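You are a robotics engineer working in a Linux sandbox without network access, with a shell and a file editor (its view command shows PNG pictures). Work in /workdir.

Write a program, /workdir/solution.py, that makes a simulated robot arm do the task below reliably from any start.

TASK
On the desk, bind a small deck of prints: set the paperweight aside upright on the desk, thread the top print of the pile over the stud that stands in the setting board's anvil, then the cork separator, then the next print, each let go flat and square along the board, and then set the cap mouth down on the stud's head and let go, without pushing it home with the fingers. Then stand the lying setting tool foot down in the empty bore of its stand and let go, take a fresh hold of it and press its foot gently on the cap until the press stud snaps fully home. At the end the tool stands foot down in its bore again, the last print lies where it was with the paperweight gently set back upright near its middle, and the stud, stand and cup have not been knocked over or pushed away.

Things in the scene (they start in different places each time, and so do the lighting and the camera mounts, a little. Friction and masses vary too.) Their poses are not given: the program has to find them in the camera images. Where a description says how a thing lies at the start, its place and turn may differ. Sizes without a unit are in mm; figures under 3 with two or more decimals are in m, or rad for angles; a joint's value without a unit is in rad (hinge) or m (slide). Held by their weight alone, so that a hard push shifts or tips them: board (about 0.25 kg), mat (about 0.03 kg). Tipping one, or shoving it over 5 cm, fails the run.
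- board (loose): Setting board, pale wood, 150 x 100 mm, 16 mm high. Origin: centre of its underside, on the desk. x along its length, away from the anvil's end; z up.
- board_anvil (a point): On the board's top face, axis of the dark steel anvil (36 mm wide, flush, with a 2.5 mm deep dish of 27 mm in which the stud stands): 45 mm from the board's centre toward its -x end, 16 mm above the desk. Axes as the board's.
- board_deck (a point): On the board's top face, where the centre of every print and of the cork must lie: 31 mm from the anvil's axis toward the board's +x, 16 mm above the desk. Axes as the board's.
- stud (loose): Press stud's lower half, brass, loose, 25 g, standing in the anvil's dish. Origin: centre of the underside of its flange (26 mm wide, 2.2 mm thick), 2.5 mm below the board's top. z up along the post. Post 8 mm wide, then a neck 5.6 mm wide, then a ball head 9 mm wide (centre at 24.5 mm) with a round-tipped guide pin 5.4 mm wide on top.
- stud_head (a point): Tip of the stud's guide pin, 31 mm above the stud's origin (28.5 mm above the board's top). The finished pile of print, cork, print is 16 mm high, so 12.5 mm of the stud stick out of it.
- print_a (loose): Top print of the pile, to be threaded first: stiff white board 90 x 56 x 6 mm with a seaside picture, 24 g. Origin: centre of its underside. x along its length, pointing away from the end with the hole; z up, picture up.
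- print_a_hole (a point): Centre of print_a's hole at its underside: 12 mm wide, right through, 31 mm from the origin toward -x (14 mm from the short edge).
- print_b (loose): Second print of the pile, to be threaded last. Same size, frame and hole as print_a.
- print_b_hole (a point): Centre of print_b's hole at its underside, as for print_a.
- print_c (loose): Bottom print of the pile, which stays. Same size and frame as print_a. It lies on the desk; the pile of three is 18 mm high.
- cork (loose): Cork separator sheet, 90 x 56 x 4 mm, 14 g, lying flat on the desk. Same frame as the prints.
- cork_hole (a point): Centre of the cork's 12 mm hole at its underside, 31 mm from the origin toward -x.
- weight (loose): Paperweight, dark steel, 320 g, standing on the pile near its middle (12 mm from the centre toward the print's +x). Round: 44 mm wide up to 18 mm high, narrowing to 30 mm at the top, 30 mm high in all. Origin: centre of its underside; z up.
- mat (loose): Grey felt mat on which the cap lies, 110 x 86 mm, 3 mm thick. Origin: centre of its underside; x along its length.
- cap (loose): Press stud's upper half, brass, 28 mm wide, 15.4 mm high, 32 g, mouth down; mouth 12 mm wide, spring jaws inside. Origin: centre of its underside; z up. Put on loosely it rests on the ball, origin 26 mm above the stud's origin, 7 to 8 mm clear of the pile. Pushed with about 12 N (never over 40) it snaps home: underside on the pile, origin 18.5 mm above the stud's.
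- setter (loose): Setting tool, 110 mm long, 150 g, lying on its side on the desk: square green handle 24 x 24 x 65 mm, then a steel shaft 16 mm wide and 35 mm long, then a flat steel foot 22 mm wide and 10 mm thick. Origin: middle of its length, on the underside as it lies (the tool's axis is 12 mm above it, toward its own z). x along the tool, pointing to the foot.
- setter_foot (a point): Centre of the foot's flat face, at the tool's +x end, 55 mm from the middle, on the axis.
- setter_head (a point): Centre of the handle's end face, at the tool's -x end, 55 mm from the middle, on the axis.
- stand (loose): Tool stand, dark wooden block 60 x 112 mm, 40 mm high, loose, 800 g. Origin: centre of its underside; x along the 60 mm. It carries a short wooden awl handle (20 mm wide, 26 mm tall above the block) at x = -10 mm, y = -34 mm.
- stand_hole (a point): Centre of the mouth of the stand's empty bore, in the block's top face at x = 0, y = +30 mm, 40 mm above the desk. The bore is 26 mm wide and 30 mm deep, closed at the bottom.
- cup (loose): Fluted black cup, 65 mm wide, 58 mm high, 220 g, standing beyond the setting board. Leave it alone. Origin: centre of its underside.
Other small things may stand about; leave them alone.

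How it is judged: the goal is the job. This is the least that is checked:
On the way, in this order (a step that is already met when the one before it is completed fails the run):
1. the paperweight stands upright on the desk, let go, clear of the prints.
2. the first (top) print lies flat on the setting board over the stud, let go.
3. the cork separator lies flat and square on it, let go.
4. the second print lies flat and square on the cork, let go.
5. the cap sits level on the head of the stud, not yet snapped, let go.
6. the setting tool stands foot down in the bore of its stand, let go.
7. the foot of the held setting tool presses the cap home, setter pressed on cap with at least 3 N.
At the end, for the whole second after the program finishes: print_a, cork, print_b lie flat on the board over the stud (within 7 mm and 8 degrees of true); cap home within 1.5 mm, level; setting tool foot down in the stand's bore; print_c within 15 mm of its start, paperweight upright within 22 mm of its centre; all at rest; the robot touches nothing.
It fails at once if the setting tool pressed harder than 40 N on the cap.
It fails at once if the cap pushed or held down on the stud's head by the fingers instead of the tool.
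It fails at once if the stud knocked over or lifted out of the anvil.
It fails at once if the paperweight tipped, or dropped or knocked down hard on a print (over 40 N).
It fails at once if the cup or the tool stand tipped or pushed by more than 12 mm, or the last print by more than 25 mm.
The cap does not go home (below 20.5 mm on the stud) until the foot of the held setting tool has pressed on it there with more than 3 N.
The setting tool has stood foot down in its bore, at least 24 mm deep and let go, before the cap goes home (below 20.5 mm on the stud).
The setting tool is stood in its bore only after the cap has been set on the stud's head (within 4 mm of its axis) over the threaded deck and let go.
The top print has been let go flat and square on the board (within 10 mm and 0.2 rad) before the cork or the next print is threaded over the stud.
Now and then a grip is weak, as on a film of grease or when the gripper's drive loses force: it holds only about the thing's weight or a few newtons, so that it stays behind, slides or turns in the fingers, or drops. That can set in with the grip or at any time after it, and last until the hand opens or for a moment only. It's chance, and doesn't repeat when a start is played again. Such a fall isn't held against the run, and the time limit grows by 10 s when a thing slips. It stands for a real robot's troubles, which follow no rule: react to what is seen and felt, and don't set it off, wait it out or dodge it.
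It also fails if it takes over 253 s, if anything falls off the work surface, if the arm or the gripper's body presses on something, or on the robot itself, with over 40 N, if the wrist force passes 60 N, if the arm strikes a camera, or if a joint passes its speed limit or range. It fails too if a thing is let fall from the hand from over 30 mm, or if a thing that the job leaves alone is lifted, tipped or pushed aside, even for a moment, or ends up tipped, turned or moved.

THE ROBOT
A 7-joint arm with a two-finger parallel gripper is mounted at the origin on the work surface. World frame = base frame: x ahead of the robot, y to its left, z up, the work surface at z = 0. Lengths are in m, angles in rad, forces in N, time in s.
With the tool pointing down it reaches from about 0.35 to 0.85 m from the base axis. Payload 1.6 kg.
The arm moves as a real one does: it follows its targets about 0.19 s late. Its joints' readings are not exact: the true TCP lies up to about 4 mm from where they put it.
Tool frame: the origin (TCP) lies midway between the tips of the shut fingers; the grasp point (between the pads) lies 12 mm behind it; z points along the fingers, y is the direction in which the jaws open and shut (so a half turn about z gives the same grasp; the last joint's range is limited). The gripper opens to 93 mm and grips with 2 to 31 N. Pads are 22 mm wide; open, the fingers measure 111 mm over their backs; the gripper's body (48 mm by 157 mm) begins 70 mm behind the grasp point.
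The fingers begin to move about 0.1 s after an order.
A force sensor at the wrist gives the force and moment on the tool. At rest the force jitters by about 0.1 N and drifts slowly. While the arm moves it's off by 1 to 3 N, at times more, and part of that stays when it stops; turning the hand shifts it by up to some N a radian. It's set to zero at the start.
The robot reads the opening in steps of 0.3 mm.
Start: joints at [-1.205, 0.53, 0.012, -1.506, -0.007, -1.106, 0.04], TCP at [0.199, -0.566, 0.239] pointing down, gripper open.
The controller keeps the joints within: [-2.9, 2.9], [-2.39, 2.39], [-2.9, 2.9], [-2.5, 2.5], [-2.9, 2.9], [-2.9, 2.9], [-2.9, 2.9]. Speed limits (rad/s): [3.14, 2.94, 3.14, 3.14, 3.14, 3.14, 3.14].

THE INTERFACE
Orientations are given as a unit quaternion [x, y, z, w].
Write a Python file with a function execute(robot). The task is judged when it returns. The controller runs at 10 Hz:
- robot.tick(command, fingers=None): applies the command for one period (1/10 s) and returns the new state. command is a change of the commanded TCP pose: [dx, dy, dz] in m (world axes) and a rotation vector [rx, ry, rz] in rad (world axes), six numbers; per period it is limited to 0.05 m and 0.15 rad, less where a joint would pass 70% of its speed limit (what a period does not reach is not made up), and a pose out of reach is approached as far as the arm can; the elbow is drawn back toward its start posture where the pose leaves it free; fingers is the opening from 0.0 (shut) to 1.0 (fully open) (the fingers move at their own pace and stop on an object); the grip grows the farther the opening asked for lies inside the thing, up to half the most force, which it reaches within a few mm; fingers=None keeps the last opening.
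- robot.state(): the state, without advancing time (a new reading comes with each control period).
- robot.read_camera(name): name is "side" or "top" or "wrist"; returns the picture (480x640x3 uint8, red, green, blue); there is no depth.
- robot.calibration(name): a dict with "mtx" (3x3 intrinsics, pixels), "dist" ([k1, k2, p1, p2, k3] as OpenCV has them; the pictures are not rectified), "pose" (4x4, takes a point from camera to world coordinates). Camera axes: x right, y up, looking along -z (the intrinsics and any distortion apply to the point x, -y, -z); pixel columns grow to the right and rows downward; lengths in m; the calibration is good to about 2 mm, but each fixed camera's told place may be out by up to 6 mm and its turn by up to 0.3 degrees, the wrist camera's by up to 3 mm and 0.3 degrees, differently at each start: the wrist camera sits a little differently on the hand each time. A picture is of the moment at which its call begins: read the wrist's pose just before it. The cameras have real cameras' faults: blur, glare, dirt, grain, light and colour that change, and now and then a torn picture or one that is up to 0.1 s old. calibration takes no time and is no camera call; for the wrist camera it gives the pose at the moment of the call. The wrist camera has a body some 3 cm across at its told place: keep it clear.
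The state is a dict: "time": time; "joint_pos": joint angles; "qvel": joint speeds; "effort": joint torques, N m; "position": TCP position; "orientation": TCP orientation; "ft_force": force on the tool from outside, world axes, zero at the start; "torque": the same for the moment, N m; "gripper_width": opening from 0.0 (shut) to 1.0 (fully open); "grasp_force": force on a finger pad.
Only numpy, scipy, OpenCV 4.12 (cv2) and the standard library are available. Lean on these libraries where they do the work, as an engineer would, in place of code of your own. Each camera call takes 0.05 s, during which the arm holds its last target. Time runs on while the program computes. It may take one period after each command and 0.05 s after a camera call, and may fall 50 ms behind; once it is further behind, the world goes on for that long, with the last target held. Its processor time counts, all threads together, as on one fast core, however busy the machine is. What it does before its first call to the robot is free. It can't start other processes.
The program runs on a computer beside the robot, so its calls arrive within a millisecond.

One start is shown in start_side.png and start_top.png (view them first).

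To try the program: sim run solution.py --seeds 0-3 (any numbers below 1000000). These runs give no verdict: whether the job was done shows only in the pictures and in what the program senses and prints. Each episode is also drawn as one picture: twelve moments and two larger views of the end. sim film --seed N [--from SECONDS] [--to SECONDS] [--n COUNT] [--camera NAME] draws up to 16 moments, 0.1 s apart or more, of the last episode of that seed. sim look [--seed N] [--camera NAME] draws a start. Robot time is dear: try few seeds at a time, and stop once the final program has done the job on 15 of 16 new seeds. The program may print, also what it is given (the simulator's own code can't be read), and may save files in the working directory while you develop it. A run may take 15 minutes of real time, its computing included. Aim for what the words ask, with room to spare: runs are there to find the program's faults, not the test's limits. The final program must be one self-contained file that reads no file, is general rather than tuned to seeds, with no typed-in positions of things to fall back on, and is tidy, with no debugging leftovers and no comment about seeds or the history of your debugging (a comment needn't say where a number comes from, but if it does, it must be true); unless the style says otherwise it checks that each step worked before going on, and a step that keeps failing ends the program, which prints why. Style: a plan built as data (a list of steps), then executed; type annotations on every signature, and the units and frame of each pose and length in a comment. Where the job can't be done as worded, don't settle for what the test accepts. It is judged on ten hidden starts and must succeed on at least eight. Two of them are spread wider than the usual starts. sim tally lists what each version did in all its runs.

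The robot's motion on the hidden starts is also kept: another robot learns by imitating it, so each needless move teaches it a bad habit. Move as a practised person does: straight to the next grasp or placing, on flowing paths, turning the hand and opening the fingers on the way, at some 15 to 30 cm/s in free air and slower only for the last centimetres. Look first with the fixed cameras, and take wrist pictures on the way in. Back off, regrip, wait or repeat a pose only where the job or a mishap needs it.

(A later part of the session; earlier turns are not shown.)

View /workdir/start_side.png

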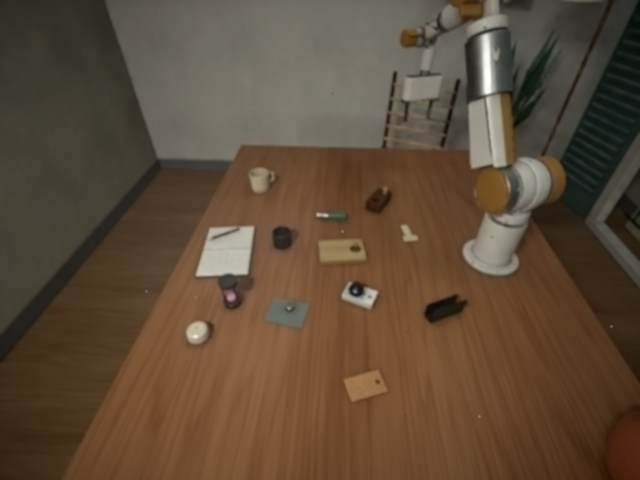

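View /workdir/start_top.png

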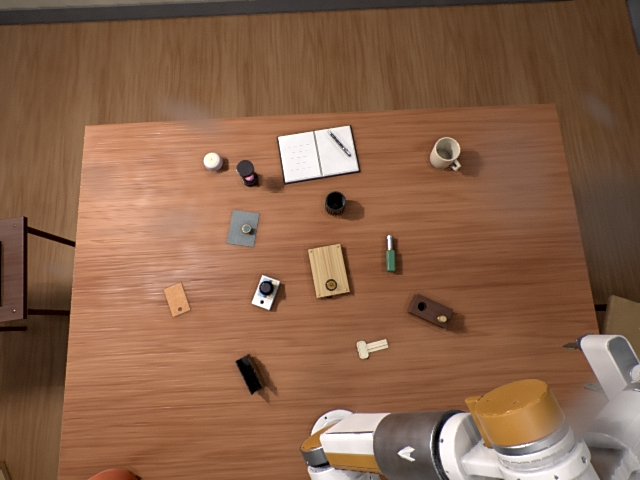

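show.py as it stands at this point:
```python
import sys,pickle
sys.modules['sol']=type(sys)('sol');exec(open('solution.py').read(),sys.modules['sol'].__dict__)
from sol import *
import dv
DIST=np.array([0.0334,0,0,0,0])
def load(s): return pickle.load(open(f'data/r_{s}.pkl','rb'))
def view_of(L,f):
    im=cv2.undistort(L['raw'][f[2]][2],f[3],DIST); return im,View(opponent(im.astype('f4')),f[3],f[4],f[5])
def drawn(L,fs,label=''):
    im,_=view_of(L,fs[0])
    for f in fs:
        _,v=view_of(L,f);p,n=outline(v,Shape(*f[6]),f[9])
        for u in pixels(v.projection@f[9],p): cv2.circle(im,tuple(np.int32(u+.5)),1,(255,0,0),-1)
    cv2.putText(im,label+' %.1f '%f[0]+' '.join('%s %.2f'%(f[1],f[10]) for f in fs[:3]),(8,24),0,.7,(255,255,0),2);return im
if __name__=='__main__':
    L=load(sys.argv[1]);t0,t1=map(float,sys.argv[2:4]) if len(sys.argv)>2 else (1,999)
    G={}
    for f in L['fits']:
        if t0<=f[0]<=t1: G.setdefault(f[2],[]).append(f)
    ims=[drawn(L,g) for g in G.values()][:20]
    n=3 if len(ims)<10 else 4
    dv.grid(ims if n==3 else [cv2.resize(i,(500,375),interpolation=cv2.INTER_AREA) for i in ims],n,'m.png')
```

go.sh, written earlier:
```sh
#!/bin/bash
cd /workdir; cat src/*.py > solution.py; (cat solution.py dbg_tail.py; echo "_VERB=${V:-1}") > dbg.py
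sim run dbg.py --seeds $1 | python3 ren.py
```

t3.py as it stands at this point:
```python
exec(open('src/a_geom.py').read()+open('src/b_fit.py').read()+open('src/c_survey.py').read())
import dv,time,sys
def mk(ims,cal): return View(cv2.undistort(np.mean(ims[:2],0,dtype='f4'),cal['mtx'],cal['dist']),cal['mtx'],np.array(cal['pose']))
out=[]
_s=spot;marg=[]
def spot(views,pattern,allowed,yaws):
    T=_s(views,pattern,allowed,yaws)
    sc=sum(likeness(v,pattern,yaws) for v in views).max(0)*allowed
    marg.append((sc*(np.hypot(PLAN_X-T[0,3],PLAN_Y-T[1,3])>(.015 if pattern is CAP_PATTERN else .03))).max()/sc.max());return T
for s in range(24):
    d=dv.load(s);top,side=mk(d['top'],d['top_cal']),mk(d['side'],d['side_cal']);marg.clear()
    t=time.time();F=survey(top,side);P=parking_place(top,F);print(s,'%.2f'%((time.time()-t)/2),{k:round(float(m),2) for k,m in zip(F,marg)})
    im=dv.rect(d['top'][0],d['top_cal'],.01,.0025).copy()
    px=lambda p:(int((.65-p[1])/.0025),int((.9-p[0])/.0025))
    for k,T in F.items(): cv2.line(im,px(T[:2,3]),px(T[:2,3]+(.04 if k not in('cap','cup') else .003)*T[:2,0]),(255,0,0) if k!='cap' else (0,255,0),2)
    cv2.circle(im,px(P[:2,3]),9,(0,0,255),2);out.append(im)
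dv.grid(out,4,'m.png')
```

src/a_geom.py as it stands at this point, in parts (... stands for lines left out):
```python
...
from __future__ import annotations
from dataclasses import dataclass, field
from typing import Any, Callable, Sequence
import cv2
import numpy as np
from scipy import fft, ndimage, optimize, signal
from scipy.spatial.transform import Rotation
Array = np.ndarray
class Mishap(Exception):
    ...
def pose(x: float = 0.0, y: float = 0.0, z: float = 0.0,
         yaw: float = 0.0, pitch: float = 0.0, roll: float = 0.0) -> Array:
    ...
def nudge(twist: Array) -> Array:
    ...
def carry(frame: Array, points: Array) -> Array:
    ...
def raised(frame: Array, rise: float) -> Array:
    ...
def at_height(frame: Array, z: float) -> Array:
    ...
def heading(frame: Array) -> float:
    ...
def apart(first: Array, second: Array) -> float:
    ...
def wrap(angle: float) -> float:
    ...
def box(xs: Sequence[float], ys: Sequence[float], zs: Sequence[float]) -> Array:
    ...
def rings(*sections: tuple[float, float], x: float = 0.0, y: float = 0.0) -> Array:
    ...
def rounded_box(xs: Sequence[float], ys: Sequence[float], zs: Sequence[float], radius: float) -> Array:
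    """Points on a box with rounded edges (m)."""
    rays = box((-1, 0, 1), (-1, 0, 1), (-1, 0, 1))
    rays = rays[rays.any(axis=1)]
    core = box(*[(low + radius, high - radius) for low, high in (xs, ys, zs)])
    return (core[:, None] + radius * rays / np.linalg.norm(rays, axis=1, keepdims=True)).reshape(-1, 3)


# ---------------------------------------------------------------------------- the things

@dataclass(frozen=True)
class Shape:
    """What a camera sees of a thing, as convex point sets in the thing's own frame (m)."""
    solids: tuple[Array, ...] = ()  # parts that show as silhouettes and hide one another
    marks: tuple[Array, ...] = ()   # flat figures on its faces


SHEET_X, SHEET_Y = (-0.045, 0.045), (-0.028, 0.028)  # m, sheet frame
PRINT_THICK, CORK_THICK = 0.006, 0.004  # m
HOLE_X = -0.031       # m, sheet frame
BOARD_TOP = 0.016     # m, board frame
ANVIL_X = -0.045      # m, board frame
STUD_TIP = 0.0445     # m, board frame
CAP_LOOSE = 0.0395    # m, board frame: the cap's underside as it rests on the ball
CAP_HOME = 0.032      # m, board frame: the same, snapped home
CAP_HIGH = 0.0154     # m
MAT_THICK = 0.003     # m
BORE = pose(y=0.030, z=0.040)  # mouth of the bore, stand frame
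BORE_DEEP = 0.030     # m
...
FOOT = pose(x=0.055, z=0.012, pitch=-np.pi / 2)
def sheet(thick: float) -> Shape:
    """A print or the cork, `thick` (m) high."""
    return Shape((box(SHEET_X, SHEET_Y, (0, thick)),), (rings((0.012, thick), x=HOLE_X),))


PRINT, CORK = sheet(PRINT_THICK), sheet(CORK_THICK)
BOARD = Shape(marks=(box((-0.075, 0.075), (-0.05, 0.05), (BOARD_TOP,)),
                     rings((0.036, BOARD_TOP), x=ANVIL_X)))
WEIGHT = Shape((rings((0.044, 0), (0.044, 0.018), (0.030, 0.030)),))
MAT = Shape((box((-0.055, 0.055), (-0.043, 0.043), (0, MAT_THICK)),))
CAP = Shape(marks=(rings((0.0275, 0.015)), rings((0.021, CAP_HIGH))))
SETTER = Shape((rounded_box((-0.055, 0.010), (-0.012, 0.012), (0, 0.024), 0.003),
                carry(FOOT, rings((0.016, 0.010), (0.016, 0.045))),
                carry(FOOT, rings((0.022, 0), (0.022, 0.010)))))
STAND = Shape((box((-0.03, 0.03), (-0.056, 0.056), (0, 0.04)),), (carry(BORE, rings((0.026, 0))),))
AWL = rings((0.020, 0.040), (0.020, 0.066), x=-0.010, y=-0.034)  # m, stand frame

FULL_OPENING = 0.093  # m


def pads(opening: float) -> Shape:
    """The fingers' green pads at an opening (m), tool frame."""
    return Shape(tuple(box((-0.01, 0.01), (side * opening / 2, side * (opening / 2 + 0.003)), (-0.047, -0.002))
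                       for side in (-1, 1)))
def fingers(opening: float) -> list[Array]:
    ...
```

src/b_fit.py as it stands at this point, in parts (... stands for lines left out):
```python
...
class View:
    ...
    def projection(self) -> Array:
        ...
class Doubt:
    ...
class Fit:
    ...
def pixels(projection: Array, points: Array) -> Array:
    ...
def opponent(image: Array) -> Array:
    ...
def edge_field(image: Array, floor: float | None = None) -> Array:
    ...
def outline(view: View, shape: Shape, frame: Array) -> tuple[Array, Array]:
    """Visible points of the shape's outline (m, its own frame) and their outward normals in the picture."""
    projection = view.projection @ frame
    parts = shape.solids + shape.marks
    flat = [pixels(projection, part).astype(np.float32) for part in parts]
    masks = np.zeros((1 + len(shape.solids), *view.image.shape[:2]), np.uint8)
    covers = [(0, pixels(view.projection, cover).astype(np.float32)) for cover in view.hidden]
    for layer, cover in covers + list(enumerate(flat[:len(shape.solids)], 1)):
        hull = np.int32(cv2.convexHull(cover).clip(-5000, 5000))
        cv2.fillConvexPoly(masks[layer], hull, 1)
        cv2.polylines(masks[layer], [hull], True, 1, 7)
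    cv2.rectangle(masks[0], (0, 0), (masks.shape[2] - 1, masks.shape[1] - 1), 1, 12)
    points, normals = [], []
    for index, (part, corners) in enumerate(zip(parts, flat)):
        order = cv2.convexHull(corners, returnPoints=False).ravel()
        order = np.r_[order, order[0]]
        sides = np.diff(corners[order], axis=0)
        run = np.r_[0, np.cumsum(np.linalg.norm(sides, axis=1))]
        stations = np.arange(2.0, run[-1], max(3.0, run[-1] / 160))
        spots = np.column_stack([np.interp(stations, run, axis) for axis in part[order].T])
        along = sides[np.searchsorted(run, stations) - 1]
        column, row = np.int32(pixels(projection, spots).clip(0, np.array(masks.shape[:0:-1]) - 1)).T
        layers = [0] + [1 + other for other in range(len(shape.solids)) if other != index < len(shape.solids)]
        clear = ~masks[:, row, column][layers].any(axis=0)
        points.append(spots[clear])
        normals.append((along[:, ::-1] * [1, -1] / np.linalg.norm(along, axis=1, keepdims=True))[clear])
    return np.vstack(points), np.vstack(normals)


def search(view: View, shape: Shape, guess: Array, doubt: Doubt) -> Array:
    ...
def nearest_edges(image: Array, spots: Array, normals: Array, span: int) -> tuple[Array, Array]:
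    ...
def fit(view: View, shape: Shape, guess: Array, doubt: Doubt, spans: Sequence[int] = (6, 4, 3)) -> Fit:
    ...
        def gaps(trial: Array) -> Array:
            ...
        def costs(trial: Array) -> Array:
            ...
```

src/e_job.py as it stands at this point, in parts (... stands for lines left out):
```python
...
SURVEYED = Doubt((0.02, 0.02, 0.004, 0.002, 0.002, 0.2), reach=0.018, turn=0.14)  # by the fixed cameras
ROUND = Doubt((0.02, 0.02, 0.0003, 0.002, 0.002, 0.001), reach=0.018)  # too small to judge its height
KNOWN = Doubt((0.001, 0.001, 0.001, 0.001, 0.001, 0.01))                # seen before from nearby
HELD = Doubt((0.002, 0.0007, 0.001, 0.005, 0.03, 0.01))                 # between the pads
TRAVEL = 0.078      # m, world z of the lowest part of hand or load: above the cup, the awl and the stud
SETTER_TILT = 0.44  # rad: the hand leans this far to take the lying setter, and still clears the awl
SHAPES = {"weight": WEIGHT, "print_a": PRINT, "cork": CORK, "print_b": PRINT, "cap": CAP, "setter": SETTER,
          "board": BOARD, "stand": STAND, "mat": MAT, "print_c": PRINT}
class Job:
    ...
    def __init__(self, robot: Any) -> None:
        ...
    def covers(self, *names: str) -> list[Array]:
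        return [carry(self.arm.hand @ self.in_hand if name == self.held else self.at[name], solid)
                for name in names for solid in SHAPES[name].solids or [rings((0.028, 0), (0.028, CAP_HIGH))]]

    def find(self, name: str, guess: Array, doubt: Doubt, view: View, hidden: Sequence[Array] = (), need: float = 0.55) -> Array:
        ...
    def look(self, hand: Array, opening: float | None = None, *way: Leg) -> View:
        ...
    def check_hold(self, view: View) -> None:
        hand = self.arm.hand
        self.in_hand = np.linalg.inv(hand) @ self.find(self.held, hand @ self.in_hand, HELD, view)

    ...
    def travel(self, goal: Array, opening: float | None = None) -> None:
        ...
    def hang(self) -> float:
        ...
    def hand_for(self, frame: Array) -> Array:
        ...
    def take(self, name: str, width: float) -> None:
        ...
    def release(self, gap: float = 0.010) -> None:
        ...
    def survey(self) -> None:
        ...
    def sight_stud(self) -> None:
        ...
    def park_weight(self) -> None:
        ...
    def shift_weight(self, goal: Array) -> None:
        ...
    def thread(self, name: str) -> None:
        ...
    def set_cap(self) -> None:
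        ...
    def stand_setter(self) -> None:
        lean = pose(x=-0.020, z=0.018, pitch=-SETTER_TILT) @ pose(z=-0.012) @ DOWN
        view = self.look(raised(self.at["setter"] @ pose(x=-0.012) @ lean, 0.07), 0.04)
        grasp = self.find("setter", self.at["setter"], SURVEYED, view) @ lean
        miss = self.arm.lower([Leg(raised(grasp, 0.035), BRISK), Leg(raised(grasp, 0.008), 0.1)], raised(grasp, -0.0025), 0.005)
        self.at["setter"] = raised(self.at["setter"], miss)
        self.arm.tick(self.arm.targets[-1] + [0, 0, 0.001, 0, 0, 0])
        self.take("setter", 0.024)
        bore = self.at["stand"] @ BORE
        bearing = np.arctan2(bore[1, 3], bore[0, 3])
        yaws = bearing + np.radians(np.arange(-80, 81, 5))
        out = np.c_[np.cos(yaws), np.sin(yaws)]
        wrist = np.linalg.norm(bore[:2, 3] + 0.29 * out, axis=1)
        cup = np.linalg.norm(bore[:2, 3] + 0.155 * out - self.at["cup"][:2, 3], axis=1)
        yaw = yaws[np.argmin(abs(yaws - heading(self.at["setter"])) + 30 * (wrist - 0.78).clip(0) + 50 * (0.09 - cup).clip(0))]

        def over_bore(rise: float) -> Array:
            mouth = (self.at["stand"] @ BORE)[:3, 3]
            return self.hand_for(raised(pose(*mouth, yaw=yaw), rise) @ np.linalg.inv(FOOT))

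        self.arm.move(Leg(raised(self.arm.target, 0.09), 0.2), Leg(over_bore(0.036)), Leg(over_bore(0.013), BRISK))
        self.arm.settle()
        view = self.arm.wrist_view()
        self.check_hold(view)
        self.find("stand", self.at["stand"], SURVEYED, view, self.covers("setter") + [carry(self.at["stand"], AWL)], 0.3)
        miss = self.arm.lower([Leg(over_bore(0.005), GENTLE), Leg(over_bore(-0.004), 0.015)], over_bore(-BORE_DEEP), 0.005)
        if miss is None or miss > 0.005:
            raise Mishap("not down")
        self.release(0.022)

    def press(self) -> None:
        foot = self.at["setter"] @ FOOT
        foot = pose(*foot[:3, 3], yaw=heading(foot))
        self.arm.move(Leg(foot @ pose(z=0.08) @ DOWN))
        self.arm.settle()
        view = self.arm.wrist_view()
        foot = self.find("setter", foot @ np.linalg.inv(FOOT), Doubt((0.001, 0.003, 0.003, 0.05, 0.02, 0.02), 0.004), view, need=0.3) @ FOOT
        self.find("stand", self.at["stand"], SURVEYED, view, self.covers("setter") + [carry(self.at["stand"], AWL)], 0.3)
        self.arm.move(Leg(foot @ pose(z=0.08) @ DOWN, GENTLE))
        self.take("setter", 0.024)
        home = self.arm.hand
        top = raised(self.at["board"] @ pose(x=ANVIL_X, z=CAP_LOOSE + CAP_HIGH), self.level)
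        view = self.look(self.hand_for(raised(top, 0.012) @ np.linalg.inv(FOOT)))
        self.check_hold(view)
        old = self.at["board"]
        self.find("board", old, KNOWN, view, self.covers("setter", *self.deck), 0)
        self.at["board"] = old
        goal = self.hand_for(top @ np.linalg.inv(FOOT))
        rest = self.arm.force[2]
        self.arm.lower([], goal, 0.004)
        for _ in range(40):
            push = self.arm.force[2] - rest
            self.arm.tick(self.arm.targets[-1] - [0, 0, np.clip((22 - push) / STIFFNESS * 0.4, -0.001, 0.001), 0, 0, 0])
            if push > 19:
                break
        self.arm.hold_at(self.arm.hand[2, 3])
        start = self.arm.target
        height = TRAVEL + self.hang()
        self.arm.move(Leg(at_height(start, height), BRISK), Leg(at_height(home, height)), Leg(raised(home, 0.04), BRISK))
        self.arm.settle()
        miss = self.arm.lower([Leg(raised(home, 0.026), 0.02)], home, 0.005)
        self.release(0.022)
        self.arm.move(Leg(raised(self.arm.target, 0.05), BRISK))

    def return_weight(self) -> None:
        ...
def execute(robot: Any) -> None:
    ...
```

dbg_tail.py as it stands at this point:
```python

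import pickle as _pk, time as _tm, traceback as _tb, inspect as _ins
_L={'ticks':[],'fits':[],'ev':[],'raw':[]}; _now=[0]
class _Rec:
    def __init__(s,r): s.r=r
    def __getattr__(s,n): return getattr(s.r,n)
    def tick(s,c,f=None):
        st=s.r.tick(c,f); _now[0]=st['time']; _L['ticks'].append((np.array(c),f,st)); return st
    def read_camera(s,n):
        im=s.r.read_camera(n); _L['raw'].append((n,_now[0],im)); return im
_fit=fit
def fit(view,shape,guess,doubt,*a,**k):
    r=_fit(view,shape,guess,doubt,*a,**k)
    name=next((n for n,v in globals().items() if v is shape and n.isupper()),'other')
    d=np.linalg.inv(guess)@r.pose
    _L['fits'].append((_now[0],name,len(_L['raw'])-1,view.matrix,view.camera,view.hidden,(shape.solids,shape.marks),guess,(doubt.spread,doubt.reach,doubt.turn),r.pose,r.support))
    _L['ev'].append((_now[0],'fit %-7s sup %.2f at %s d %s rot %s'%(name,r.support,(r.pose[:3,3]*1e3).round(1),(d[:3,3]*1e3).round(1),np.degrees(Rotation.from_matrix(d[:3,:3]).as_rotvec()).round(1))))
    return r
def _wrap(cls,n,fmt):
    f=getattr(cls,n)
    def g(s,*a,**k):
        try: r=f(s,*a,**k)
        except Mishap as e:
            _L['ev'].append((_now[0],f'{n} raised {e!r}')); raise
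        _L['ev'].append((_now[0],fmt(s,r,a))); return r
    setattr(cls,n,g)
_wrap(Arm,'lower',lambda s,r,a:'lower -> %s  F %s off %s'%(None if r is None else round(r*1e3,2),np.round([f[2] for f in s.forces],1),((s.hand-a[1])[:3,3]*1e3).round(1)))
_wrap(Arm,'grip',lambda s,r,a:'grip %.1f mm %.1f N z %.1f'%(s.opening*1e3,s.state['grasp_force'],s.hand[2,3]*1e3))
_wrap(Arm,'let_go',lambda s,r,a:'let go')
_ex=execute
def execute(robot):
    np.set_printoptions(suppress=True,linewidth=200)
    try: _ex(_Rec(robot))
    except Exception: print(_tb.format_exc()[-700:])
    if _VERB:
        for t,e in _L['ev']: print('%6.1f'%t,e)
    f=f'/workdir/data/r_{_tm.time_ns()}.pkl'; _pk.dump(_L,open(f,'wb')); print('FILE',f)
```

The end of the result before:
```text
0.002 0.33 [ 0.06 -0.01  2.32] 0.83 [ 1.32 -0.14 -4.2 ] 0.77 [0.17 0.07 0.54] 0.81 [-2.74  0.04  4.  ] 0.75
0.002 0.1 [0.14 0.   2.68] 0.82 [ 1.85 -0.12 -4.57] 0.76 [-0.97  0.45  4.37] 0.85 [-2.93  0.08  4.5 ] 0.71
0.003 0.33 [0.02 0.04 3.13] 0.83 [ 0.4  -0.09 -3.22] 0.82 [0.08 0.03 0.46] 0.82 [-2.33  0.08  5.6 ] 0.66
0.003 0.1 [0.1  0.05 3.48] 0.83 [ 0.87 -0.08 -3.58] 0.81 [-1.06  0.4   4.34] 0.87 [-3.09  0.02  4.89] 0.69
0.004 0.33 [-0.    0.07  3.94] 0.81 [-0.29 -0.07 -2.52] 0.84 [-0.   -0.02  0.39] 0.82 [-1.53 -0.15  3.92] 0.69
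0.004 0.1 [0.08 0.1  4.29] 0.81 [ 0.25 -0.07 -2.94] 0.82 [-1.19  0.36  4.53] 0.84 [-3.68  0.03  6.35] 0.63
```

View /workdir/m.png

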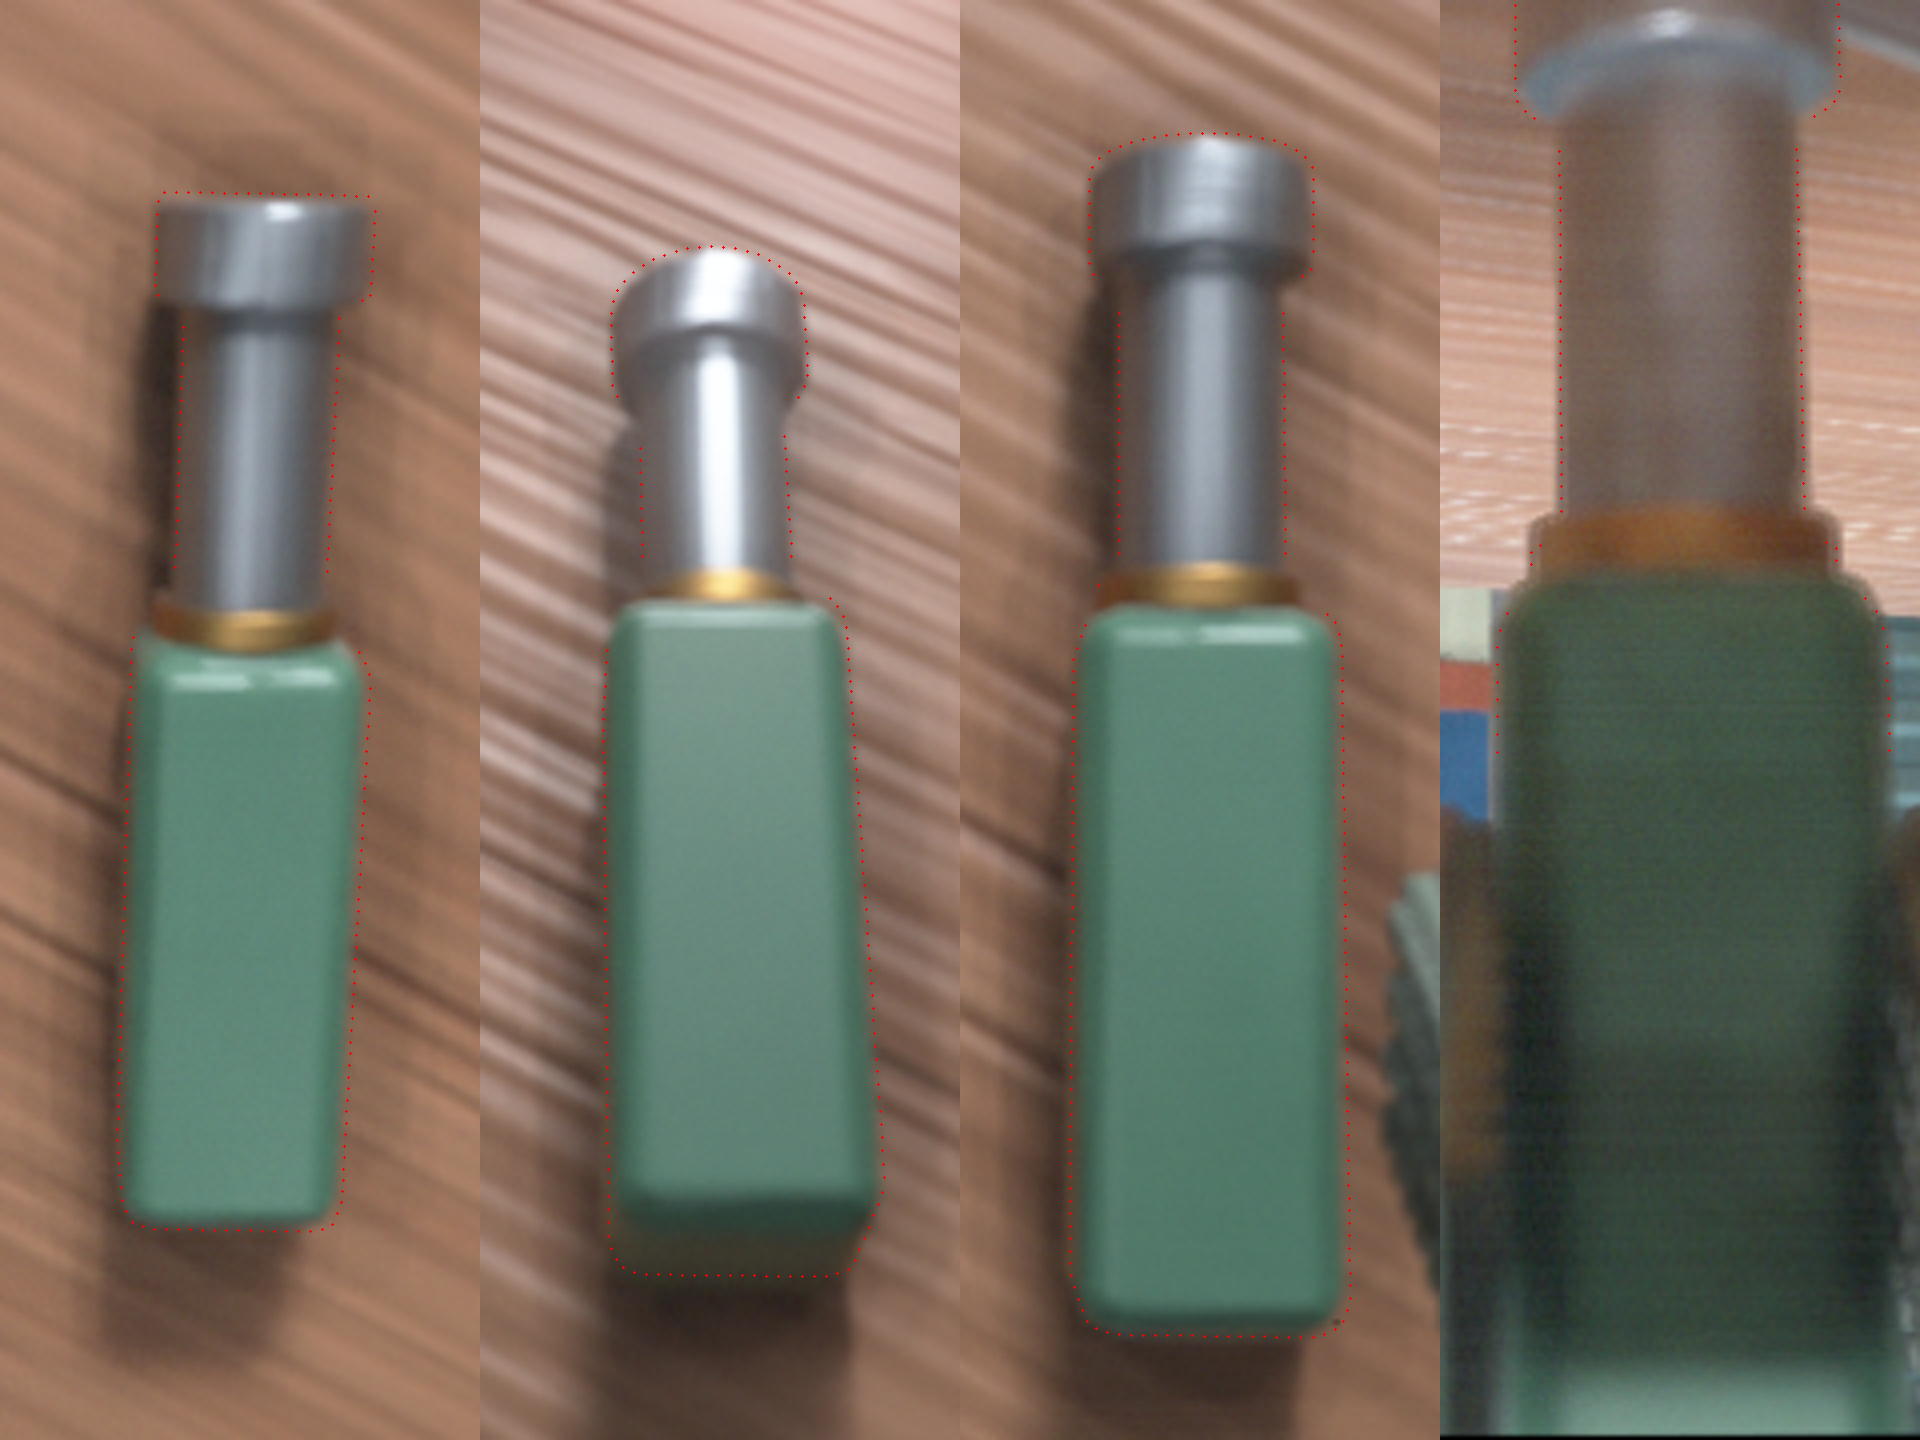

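```bash
cd /workdir; (cat src/*.py; cat <<'E'
def execute(robot):
    job=Job(robot);job.survey();arm=job.arm
    for tilt in (0,.44,-.44,.22):
        lean=pose(x=-.012,pitch=-tilt)@DOWN
        v=job.look(raised(job.at['cork']@lean,.07),.075)
        c=job.find('cork',job.at['cork'],SURVEYED,v)
        g=c@lean
        m=arm.lower([Leg(raised(g,.03),BRISK)],raised(g,.006),.012)
        print(tilt,c[:3,3]*1e3,'tcp over desk at touch',(m+.006)*1e3)
E
) > probe3.py; sim run probe3.py --seeds 1
```

```text
seed 1: ran (22.61 s, 0.91 s of it while the program computed)
  peaks (forces smoothed over 0.04 s; joint_speed as a share of its limit): {'wrist_N': 6.79, 'joint_speed': 0.44}
  printed:
    0 [693.63031936 116.29695597   3.30308115] tcp over desk at touch -0.20440680541801598
    0.44 [693.55112789 116.69548936   4.32830593] tcp over desk at touch 2.5864778571674534
    -0.44 [693.10316851 116.54738109   2.59600659] tcp over desk at touch 4.446719717357319
    0.22 [693.63116715 116.55269189   3.75281843] tcp over desk at touch 1.1553889368572223
seed 1 drawn, picture: /workdir/pics/film_29_1.png
1 run
```

```bash
cd /workdir; python3 - <<'E'
s=open('src/a_geom.py').read()
s=s.replace('''    marks: tuple[Array, ...] = ()   # flat figures on its faces
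''','''    marks: tuple[Array, ...] = ()   # flat figures on its faces
    blinds: tuple[Array, ...] = ()  # parts that only hide others
''')
s=s.replace('''STAND = Shape((box((-0.03, 0.03), (-0.056, 0.056), (0, 0.04)),), (carry(BORE, rings((0.026, 0))),))
AWL = rings((0.020, 0.040), (0.020, 0.066), x=-0.010, y=-0.034)  # m, stand frame
''','''STAND = Shape((box((-0.03, 0.03), (-0.056, 0.056), (0, 0.04)),),
              (box((-0.03, 0.03), (-0.056, 0.056), (0.04,)), carry(BORE, rings((0.026, 0)))),
              (rings((0.022, 0.040), (0.022, 0.066), x=-0.010, y=-0.034),))
''').replace("rings((0.016, 0.010), (0.016, 0.045))),","rings((0.016, 0.010), (0.016, 0.042))),\n                carry(FOOT, rings((0.020, 0.042), (0.020, 0.045))),")
s=s.replace("CAP = Shape(marks=(rings((0.0275, 0.015)), rings((0.021, CAP_HIGH))))","CAP = Shape((rings((0.0278, 0), (0.0278, 0.0145)),), (rings((0.021, CAP_HIGH)),))")
open('src/a_geom.py','w').write(s)
s=open('src/b_fit.py').read()
s=s.replace('''for cover in view.hidden]
''','''for cover in view.hidden]
    covers += [(0, pixels(projection, blind).astype(np.float32)) for blind in shape.blinds]
''',1)
open('src/b_fit.py','w').write(s)
s=open('src/e_job.py').read()
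s=s.replace(" + [carry(self.at[\"stand\"], AWL)]","").replace(" or [rings((0.028, 0), (0.028, CAP_HIGH))]","")
s=s.replace("raised(grasp, -0.0025), 0.005)","raised(grasp, -0.0033), 0.005)").replace("self.arm.tick(self.arm.targets[-1] + [0, 0, 0.001, 0, 0, 0])","self.arm.hold_at(self.arm.hand[2, 3] + 0.001)")
s=s.replace("hand @ self.in_hand, HELD, view)","hand @ self.in_hand, HELD_TOOL if self.held == 'setter' else HELD, view, need=0.4)")
s=s.replace("TRAVEL = ","HELD_TOOL = Doubt((0.001, 0.0007, 0.0002, 0.002, 0.002, 0.01))\nTRAVEL = ",1)
s=s.replace("def over_bore(rise: float) -> Array:","def over_bore(rise: float, ahead: float = 0.0) -> Array:").replace("raised(pose(*mouth, yaw=yaw), rise) @","pose(*mouth, yaw=yaw) @ pose(x=ahead, z=rise) @")
a=s.index("        miss = self.arm.lower([Leg(over_bore(0.005)");b=s.index("        self.release(0.022)")
s=s[:a]+'''        for ahead in (0, 0.0025, -0.0025, 0.005, -0.005):
            miss = self.arm.lower([Leg(over_bore(0.005, ahead), GENTLE), Leg(over_bore(-0.003, ahead), 0.015)], over_bore(-BORE_DEEP, ahead), 0.005)
            if miss is None or miss < 0.005:
                break
            self.arm.move(Leg(raised(self.arm.target, 0.003), GENTLE))
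        else:
            raise Mishap("not down")
        HOOK(self, over_bore(-0.02), yaw)
'''+s[b:]
open('src/e_job.py','w').write(s)
s=open('dbg_tail.py').read().replace("(shape.solids,shape.marks)","(shape.solids,shape.marks,shape.blinds)")
s+='''
def HOOK(job,centre,yaw):
    arm=job.arm;back=arm.target;z=back[2,3]+.006;res=[]
    mid=at_height(back,z)
    for a in (0,np.pi,np.pi/2,-np.pi/2):
        d=np.array([np.cos(yaw+a),np.sin(yaw+a),0]);arm.move(Leg(mid,.02));arm.settle();f0=np.median(arm.forces,0)@d
        arm.follow([Leg(pose(*(d*.007))@mid,.005)],lambda:arm.force@d-f0<-1.2)
        res.append((arm.hand-centre)[:3,3]@d*1e3)
    _L['ev'].append((_now[0],'PROBE along %.1f (gap %.1f) across %.1f (gap %.1f)'%((res[0]-res[1])/2,res[0]+res[1],(res[2]-res[3])/2,res[2]+res[3])))
    arm.move(Leg(mid,.02),Leg(back,.01));arm.settle()
'''
open('dbg_tail.py','w').write(s)
E
./go.sh 1-2; python3 show.py 2 40 100
```

View /workdir/m.png

```text
seed 1: ran (86.6 s, 1.0 s of it while the program computed)
  peaks (forces smoothed over 0.04 s; joint_speed as a share of its limit): {'wrist_N': 24.17, 'joint_speed': 0.29}
  printed:
       0.0 fit other   sup 0.70 at [ 200.6 -564.4  238.2] d [-1.  -1.6  0.3] rot [ 0.  -0.  -0.2]
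       4.3 fit BOARD   sup 1.00 at [474.5 -33.2   4.2] d [  0.2 -11.2   4.2] rot [ 0.   0.  -2.2]
       6.8 fit PRINT   sup 0.98 at [615.  304.7  16.3] d [  5.5 -10.6   4.3] rot [-0.  -0.1 -4.1]
       6.8 fit WEIGHT  sup 0.92 at [626.7 302.4  22.1] d [-0.1  0.  -0.2] rot [-0.  0.  0.]
       8.2 lower -> None  F [-0.2  0.3  0.2  0.4 -0. ] off [ 0.1  0.2 -1.1]
       8.6 grip 43.0 mm 15.5 N z 25.1
      10.9 lower -> -0.64  F [-3.1 -3.2 -3.3  4.7  5.5] off [ 0.2 -0.1 -0.6]
      11.3 let go
      12.9 fit PRINT   sup 0.96 at [615.1 304.7  16.4] d [ 0.  -0.1  0.1] rot [ 0.  -0.1 -0. ]
      14.4 lower -> None  F [0.1 0.1 0.3 0.  0. ] off [ 0.4  0.2 -0.6]
      14.7 grip 54.9 mm 15.5 N z 17.4
      17.4 fit PRINT   sup 0.88 at [460.3 -37.9  60.4] d [-0.5  0.2 -0.5] rot [ 0.   0.5 -0.1]
      17.4 fit BOARD   sup 1.00 at [474.5 -33.2   3.6] d [ 0.   0.  -0.6] rot [ 0. -0.  0.]
      19.6 lower -> -1.42  F [ 0.2 -0.4 -0.2  3.   7.3] off [-0.1 -0.  -1.6]
      20.1 let go
      22.4 fit CORK    sup 0.96 at [693.7 116.6   3.6] d [ 5.6 -6.7  3.6] rot [0.  0.  1.8]
      24.0 lower -> -0.39  F [ 0.1 -0.1 -0.   3.4  9.2] off [ 0.2  0.  -0.5]
      24.4 grip 54.6 mm 15.5 N z 3.8
      26.8 fit CORK    sup 0.83 at [461.5 -38.3  61.4] d [-0.3  0.   0.5] rot [ 0.1  0.2 -0.1]
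      26.8 fit BOARD   sup 1.00 at [474.5 -33.2   3.6] d [ 0.   0.  -0.6] rot [ 0. -0. -0.]
      29.1 lower -> -2.15  F [-0.2 -0.3 -0.   9.1 10.9] off [-0.1 -0.1 -2.2]
      29.6 let go
      32.1 fit PRINT   sup 0.96 at [615.  304.9  10.3] d [-0.1  0.1  0. ] rot [ 0.  -0.1 -0. ]
      33.6 lower -> None  F [ 0.4  0.5 -0.2  0.1 -0. ] off [ 0.1  0.1 -0.8]
      33.9 grip 55.3 mm 15.5 N z 11.3
      36.7 fit PRINT   sup 0.92 at [460.7 -37.9  60.9] d [-0.1  0.1  0.1] rot [ 0.   0.6 -0. ]
      36.7 fit BOARD   sup 1.00 at [474.5 -33.2   3.6] d [ 0.   0.  -0.6] rot [ 0. -0.  0.]
      38.8 lower -> -1.38  F [-0.1 -0.2 -0.3  2.6  8. ] off [-0.2 -0.  -1.5]
      39.1 let go
      41.0 fit MAT     sup 1.00 at [421.9 166.5   2.3] d [ 8.7 -5.6  2.3] rot [ 0.  -0.  -2.1]
      41.0 fit CAP     sup 0.87 at [443.1 157.1   5.2] d [  2.6 -10.4  -0.1] rot [ 0.  0. -0.]
      42.8 lower -> -0.41  F [ 0.3  0.   0.1  9.1 10.4] off [ 0.2  0.1 -0.5]
      43.2 grip 26.7 mm 15.5 N z 5.4
      45.3 fit CAP     sup 0.94 at [431.1 -48.2  61.1] d [-1.4  0.1 -1. ] rot [-0.   1.8  0. ]
      45.3 fit BOARD   sup 0.99 at [474.5 -33.1   3.6] d [ 0.   0.1 -0.6] rot [-0. -0.  0.]
      47.2 lower -> None  F [-0.1 -0.2 -0.1 -0.1 -0.3] off [-0.1 -0.  -0.4]
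      47.6 let go
      48.4 fit CAP     sup 0.63 at [434.2 -47.9  42.8] d [ 2.2  0.2 -0.1] rot [-0.   0.1  0. ]
      50.0 fit SETTER  sup 0.82 at [ 623.8 -134.5   -0.3] d [ -0.4 -14.2  -0.3] rot [-0.1 -0.  -0.9]
      51.5 lower -> 2.21  F [ 0.2  0.2 -0.1  9.9 11.3] off [ 0.2 -0.1  2.2]
      51.9 grip 23.8 mm 15.5 N z 6.4
      54.9 fit SETTER  sup 0.66 at [ 443.6 -302.6  110.3] d [-0.5 -0.2  0.1] rot [0.  0.  0.1]
      54.9 fit STAND   sup 0.75 at [ 445.7 -340.7    2.2] d [  3.5 -14.3   2.2] rot [-0.2 -0.1 -1.4]
      57.2 lower -> 0.23  F [-1.6 -1.3 -1.8  1.6  3.1] off [-0.1 -0.1  0.2]
      63.0 PROBE along 2.2 (gap 4.1) across -0.1 (gap 1.8)
      64.7 let go
      66.7 fit SETTER  sup 0.78 at [ 441.8 -317.9   67.5] d [ 0.5  0.1 -1.4] rot [-0.1  0.4 -0.3]
      66.7 fit STAND   sup 0.98 at [ 446.4 -340.2    2.7] d [0.6 0.6 0.5] rot [ 0.1 -0.   0.7]
      67.6 grip 23.8 mm 15.5 N z 92.4
      69.8 fit SETTER  sup 0.91 at [421.1 -53.7 125. ] d [0.1 0.3 0.1] rot [-0.  -0.  -0.1]
      69.8 fit BOARD   sup 1.00 at [474.3 -33.1   3.9] d [-0.2  0.2 -0.2] rot [-0. -0. -0.]
      71.2 lower -> -1.43  F [-1.6 -1.5 -1.3  2.   4.3] off [ 0.1 -0.1 -1.7]
      75.7 lower -> 29.51  F [-1.6 -1.3 -1.2  3.8 -1.4] off [ 0.4 -0.1 27.5]
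      76.2 let go
      80.0 fit WEIGHT  sup 0.93 at [583.8 211.    3.5] d [-0.4  0.  -0.1] rot [ 0.  0. -0.]
      81.4 lower -> None  F [-0.1  0.1  0.6  0.5  0.4] off [ 0.2  0.1 -0.9]
      81.7 grip 43.0 mm 15.5 N z 6.7
      84.0 lower -> -0.56  F [-3.1 -3.2 -3.2  1.5  5.9] off [ 0.6  0.3 -0.6]
      84.4 let go
seed 2: ran (87.94 s, 0.84 s of it while the program computed)
  peaks (forces smoothed over 0.04 s; joint_speed as a share of its limit): {'wrist_N': 23.1, 'joint_speed': 0.4}
  printed:
       0.0 fit other   sup 0.71 at [ 197.9 -564.3  237.6] d [-2.   1.   0.9] rot [-0. -0.  0.]
       4.4 fit BOARD   sup 1.00 at [502.8 -17.    4.5] d [-5.2 -4.5  4.5] rot [-0.   0.1 -4. ]
       6.1 fit PRINT   sup 0.94 at [635.9 129.7  14. ] d [-7.  -5.3  2. ] rot [-0.  -0.2  0.8]
       6.1 fit WEIGHT  sup 0.90 at [647.9 126.6  19.9] d [ 0.4 -0.  -0.1] rot [-0.  0.  0.]
       7.4 lower -> None  F [-0.3  0.2  0.1 -0.2  0. ] off [ 0.1 -0.2 -0.9]
       7.7 grip 43.0 mm 15.5 N z 23.3
      10.0 lower -> 0.07  F [-2.6 -2.9 -2.9  0.2  1.8] off [ 0.3 -0.1  0.1]
      10.4 let go
      12.1 fit PRINT   sup 0.95 at [636.5 129.6  15.5] d [0.6 0.1 1.5] rot [-0.  -0.1 -0.1]
      13.6 lower -> None  F [-0.2  0.2  0.   0.1 -0.2] off [ 0.2 -0.6 -0.9]
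      13.9 grip 55.3 mm 15.5 N z 16.3
      15.9 fit PRINT   sup 0.87 at [489.  -11.4  60.5] d [-1.2  0.1 -0.8] rot [ 0.1 -2.  -0. ]
      15.9 fit BOARD   sup 1.00 at [502.9 -16.9   3.7] d [ 0.   0.2 -0.8] rot [ 0. -0. -0.]
      18.5 lower -> -3.41  F [0.3 0.6 1.2 2.5 2.1] off [-0.  -0.1 -3.8]
      18.9 let go
      21.8 fit CORK    sup 0.98 at [457.7 407.2   1.4] d [-5.7 -5.5  1.4] rot [-0.1 -0.1 -3.5]
      23.3 lower -> 1.32  F [ 0.2  0.   0.3  9.9 11.4] off [0.5 0.4 1.3]
      23.7 grip 54.6 mm 15.5 N z 3.5
      26.6 fit CORK    sup 0.79 at [490.  -11.2  62.7] d [0.7 0.3 1.3] rot [-0.1 -0.9  0. ]
      26.6 fit BOARD   sup 1.00 at [502.9 -16.9   3.6] d [ 0.   0.2 -0.9] rot [ 0.  -0.   0.1]
      28.8 lower -> -1.7  F [-0.2  0.3  0.8  7.4  8.4] off [ 0.  -0.3 -1.8]
      29.2 let go
      31.2 fit PRINT   sup 0.96 at [636.5 129.7   9.4] d [0.7 0.2 1.4] rot [-0.  -0.1 -0. ]
      32.7 lower -> None  F [-0.1 -0.2  0.1  0.2  0. ] off [ 0.4  0.1 -0.7]
      33.0 grip 55.3 mm 15.5 N z 10.5
      35.1 fit PRINT   sup 0.85 at [489.5 -11.4  60.9] d [-0.7  0.4 -0.3] rot [ 0.  -1.6 -0.2]
      35.1 fit BOARD   sup 1.00 at [502.6 -16.8   3.7] d [-0.3  0.2 -0.8] rot [ 0. -0.  0.]
      37.3 lower -> -2.35  F [-0.2  0.6  1.   1.5  4.3] off [-0.1 -0.3 -2.7]
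      37.7 let go
      39.9 fit MAT     sup 1.00 at [520.8 280.8   2.8] d [-5.9 -3.   2.8] rot [-0.  -0.  -3.4]
      39.9 fit CAP     sup 0.87 at [499.4 275.7   5.7] d [-5.8 -3.4 -0. ] rot [-0. -0.  0.]
      41.6 lower -> -0.21  F [ 0.3 -0.1 -0.2  2.6  6. ] off [ 0.1  0.  -0.4]
      42.0 grip 27.3 mm 15.5 N z 6.2
      44.4 fit CAP     sup 0.90 at [459.6  -0.9  61.9] d [-0.8 -0.  -0.4] rot [0.1 0.8 0. ]
      44.4 fit BOARD   sup 1.00 at [502.4 -16.8   3.6] d [-0.4  0.1 -0.9] rot [-0. -0.  0.]
      46.3 lower -> None  F [-0.4 -0.4 -0.4 -0.4 -0.6] off [-0.1 -0.  -0.2]
      46.7 let go
      47.4 fit CAP     sup 0.77 at [460.7  -2.8  42.3] d [ 0.6 -0.2 -0.1] rot [-0.   0.1  0. ]
      48.8 fit SETTER  sup 0.77 at [ 513.9 -144.7    2.9] d [-6.4 -3.4  2.9] rot [ 0.  -0.  -0.4]
      50.6 lower -> -0.91  F [0.1 0.5 0.3 5.9 9.9] off [ 0.1 -0.1 -1.1]
      51.0 grip 23.8 mm 15.8 N z 6.1
      54.3 fit SETTER  sup 0.69 at [ 544.1 -262.4  108.5] d [ 1.  -0.2  0.1] rot [0.  0.  0.3]
      54.3 fit STAND   sup 0.74 at [ 549.9 -291.2    2. ] d [-7.9 -6.2  2. ] rot [-0.5 -0.1 -3.6]
      55.4 lower -> 30.68  F [-1.9 -2.  -1.6  2.5  6.8] off [-0.6 -0.4 30.6]
      57.9 lower -> 0.78  F [-1.6 -1.9 -0.5  1.2  3. ] off [-0.  -0.3  0.8]
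      63.9 PROBE along 4.2 (gap 3.6) across 0.6 (gap 3.4)
      65.6 let go
      67.6 fit SETTER  sup 0.56 at [ 539.1 -267.9   67.3] d [ 1.   0.3 -1.2] rot [-0.3  0.1 -0.2]
      67.6 fit STAND   sup 0.98 at [ 552.2 -289.3    3.6] d [2.4 1.7 1.7] rot [ 0.4 -0.  -0.2]
      68.5 grip 23.8 mm 15.5 N z 92.6
      71.0 fit SETTER  sup 0.93 at [449.2   1.7 124.3] d [-0.2  0.2  0. ] rot [-0.  -0.  -0.6]
      71.0 fit BOARD   sup 1.00 at [502.2 -16.7   4.1] d [-0.6  0.1 -0.4] rot [0. 0. 0.]
      72.4 lower -> -0.8  F [-1.7 -1.1 -0.3  3.1  6.5] off [ 0.2 -0.1 -1.1]
      77.1 lower -> 28.65  F [-1.8 -1.8 -1.7 17.3 -2.8] off [ 1.9 -0.2 27.1]
      77.6 let go
      81.3 fit WEIGHT  sup 0.89 at [655.9 234.9   2. ] d [-0.4 -0.1 -0.1] rot [-0.  0. -0.]
      82.7 lower -> None  F [-0.1 -0.1  0.1  0.  -0.2] off [ 0.2  0.1 -0.9]
      83.0 grip 43.0 mm 15.5 N z 5.0
      85.3 lower -> -0.37  F [-3.3 -3.  -2.9  3.9  4.6] off [ 0.1  0.1 -0.4]
      85.7 let go
seed 1 drawn, picture: /workdir/pics/film_31_1.png
seed 2 drawn, picture: /workdir/pics/film_31_2.png
2 run
```

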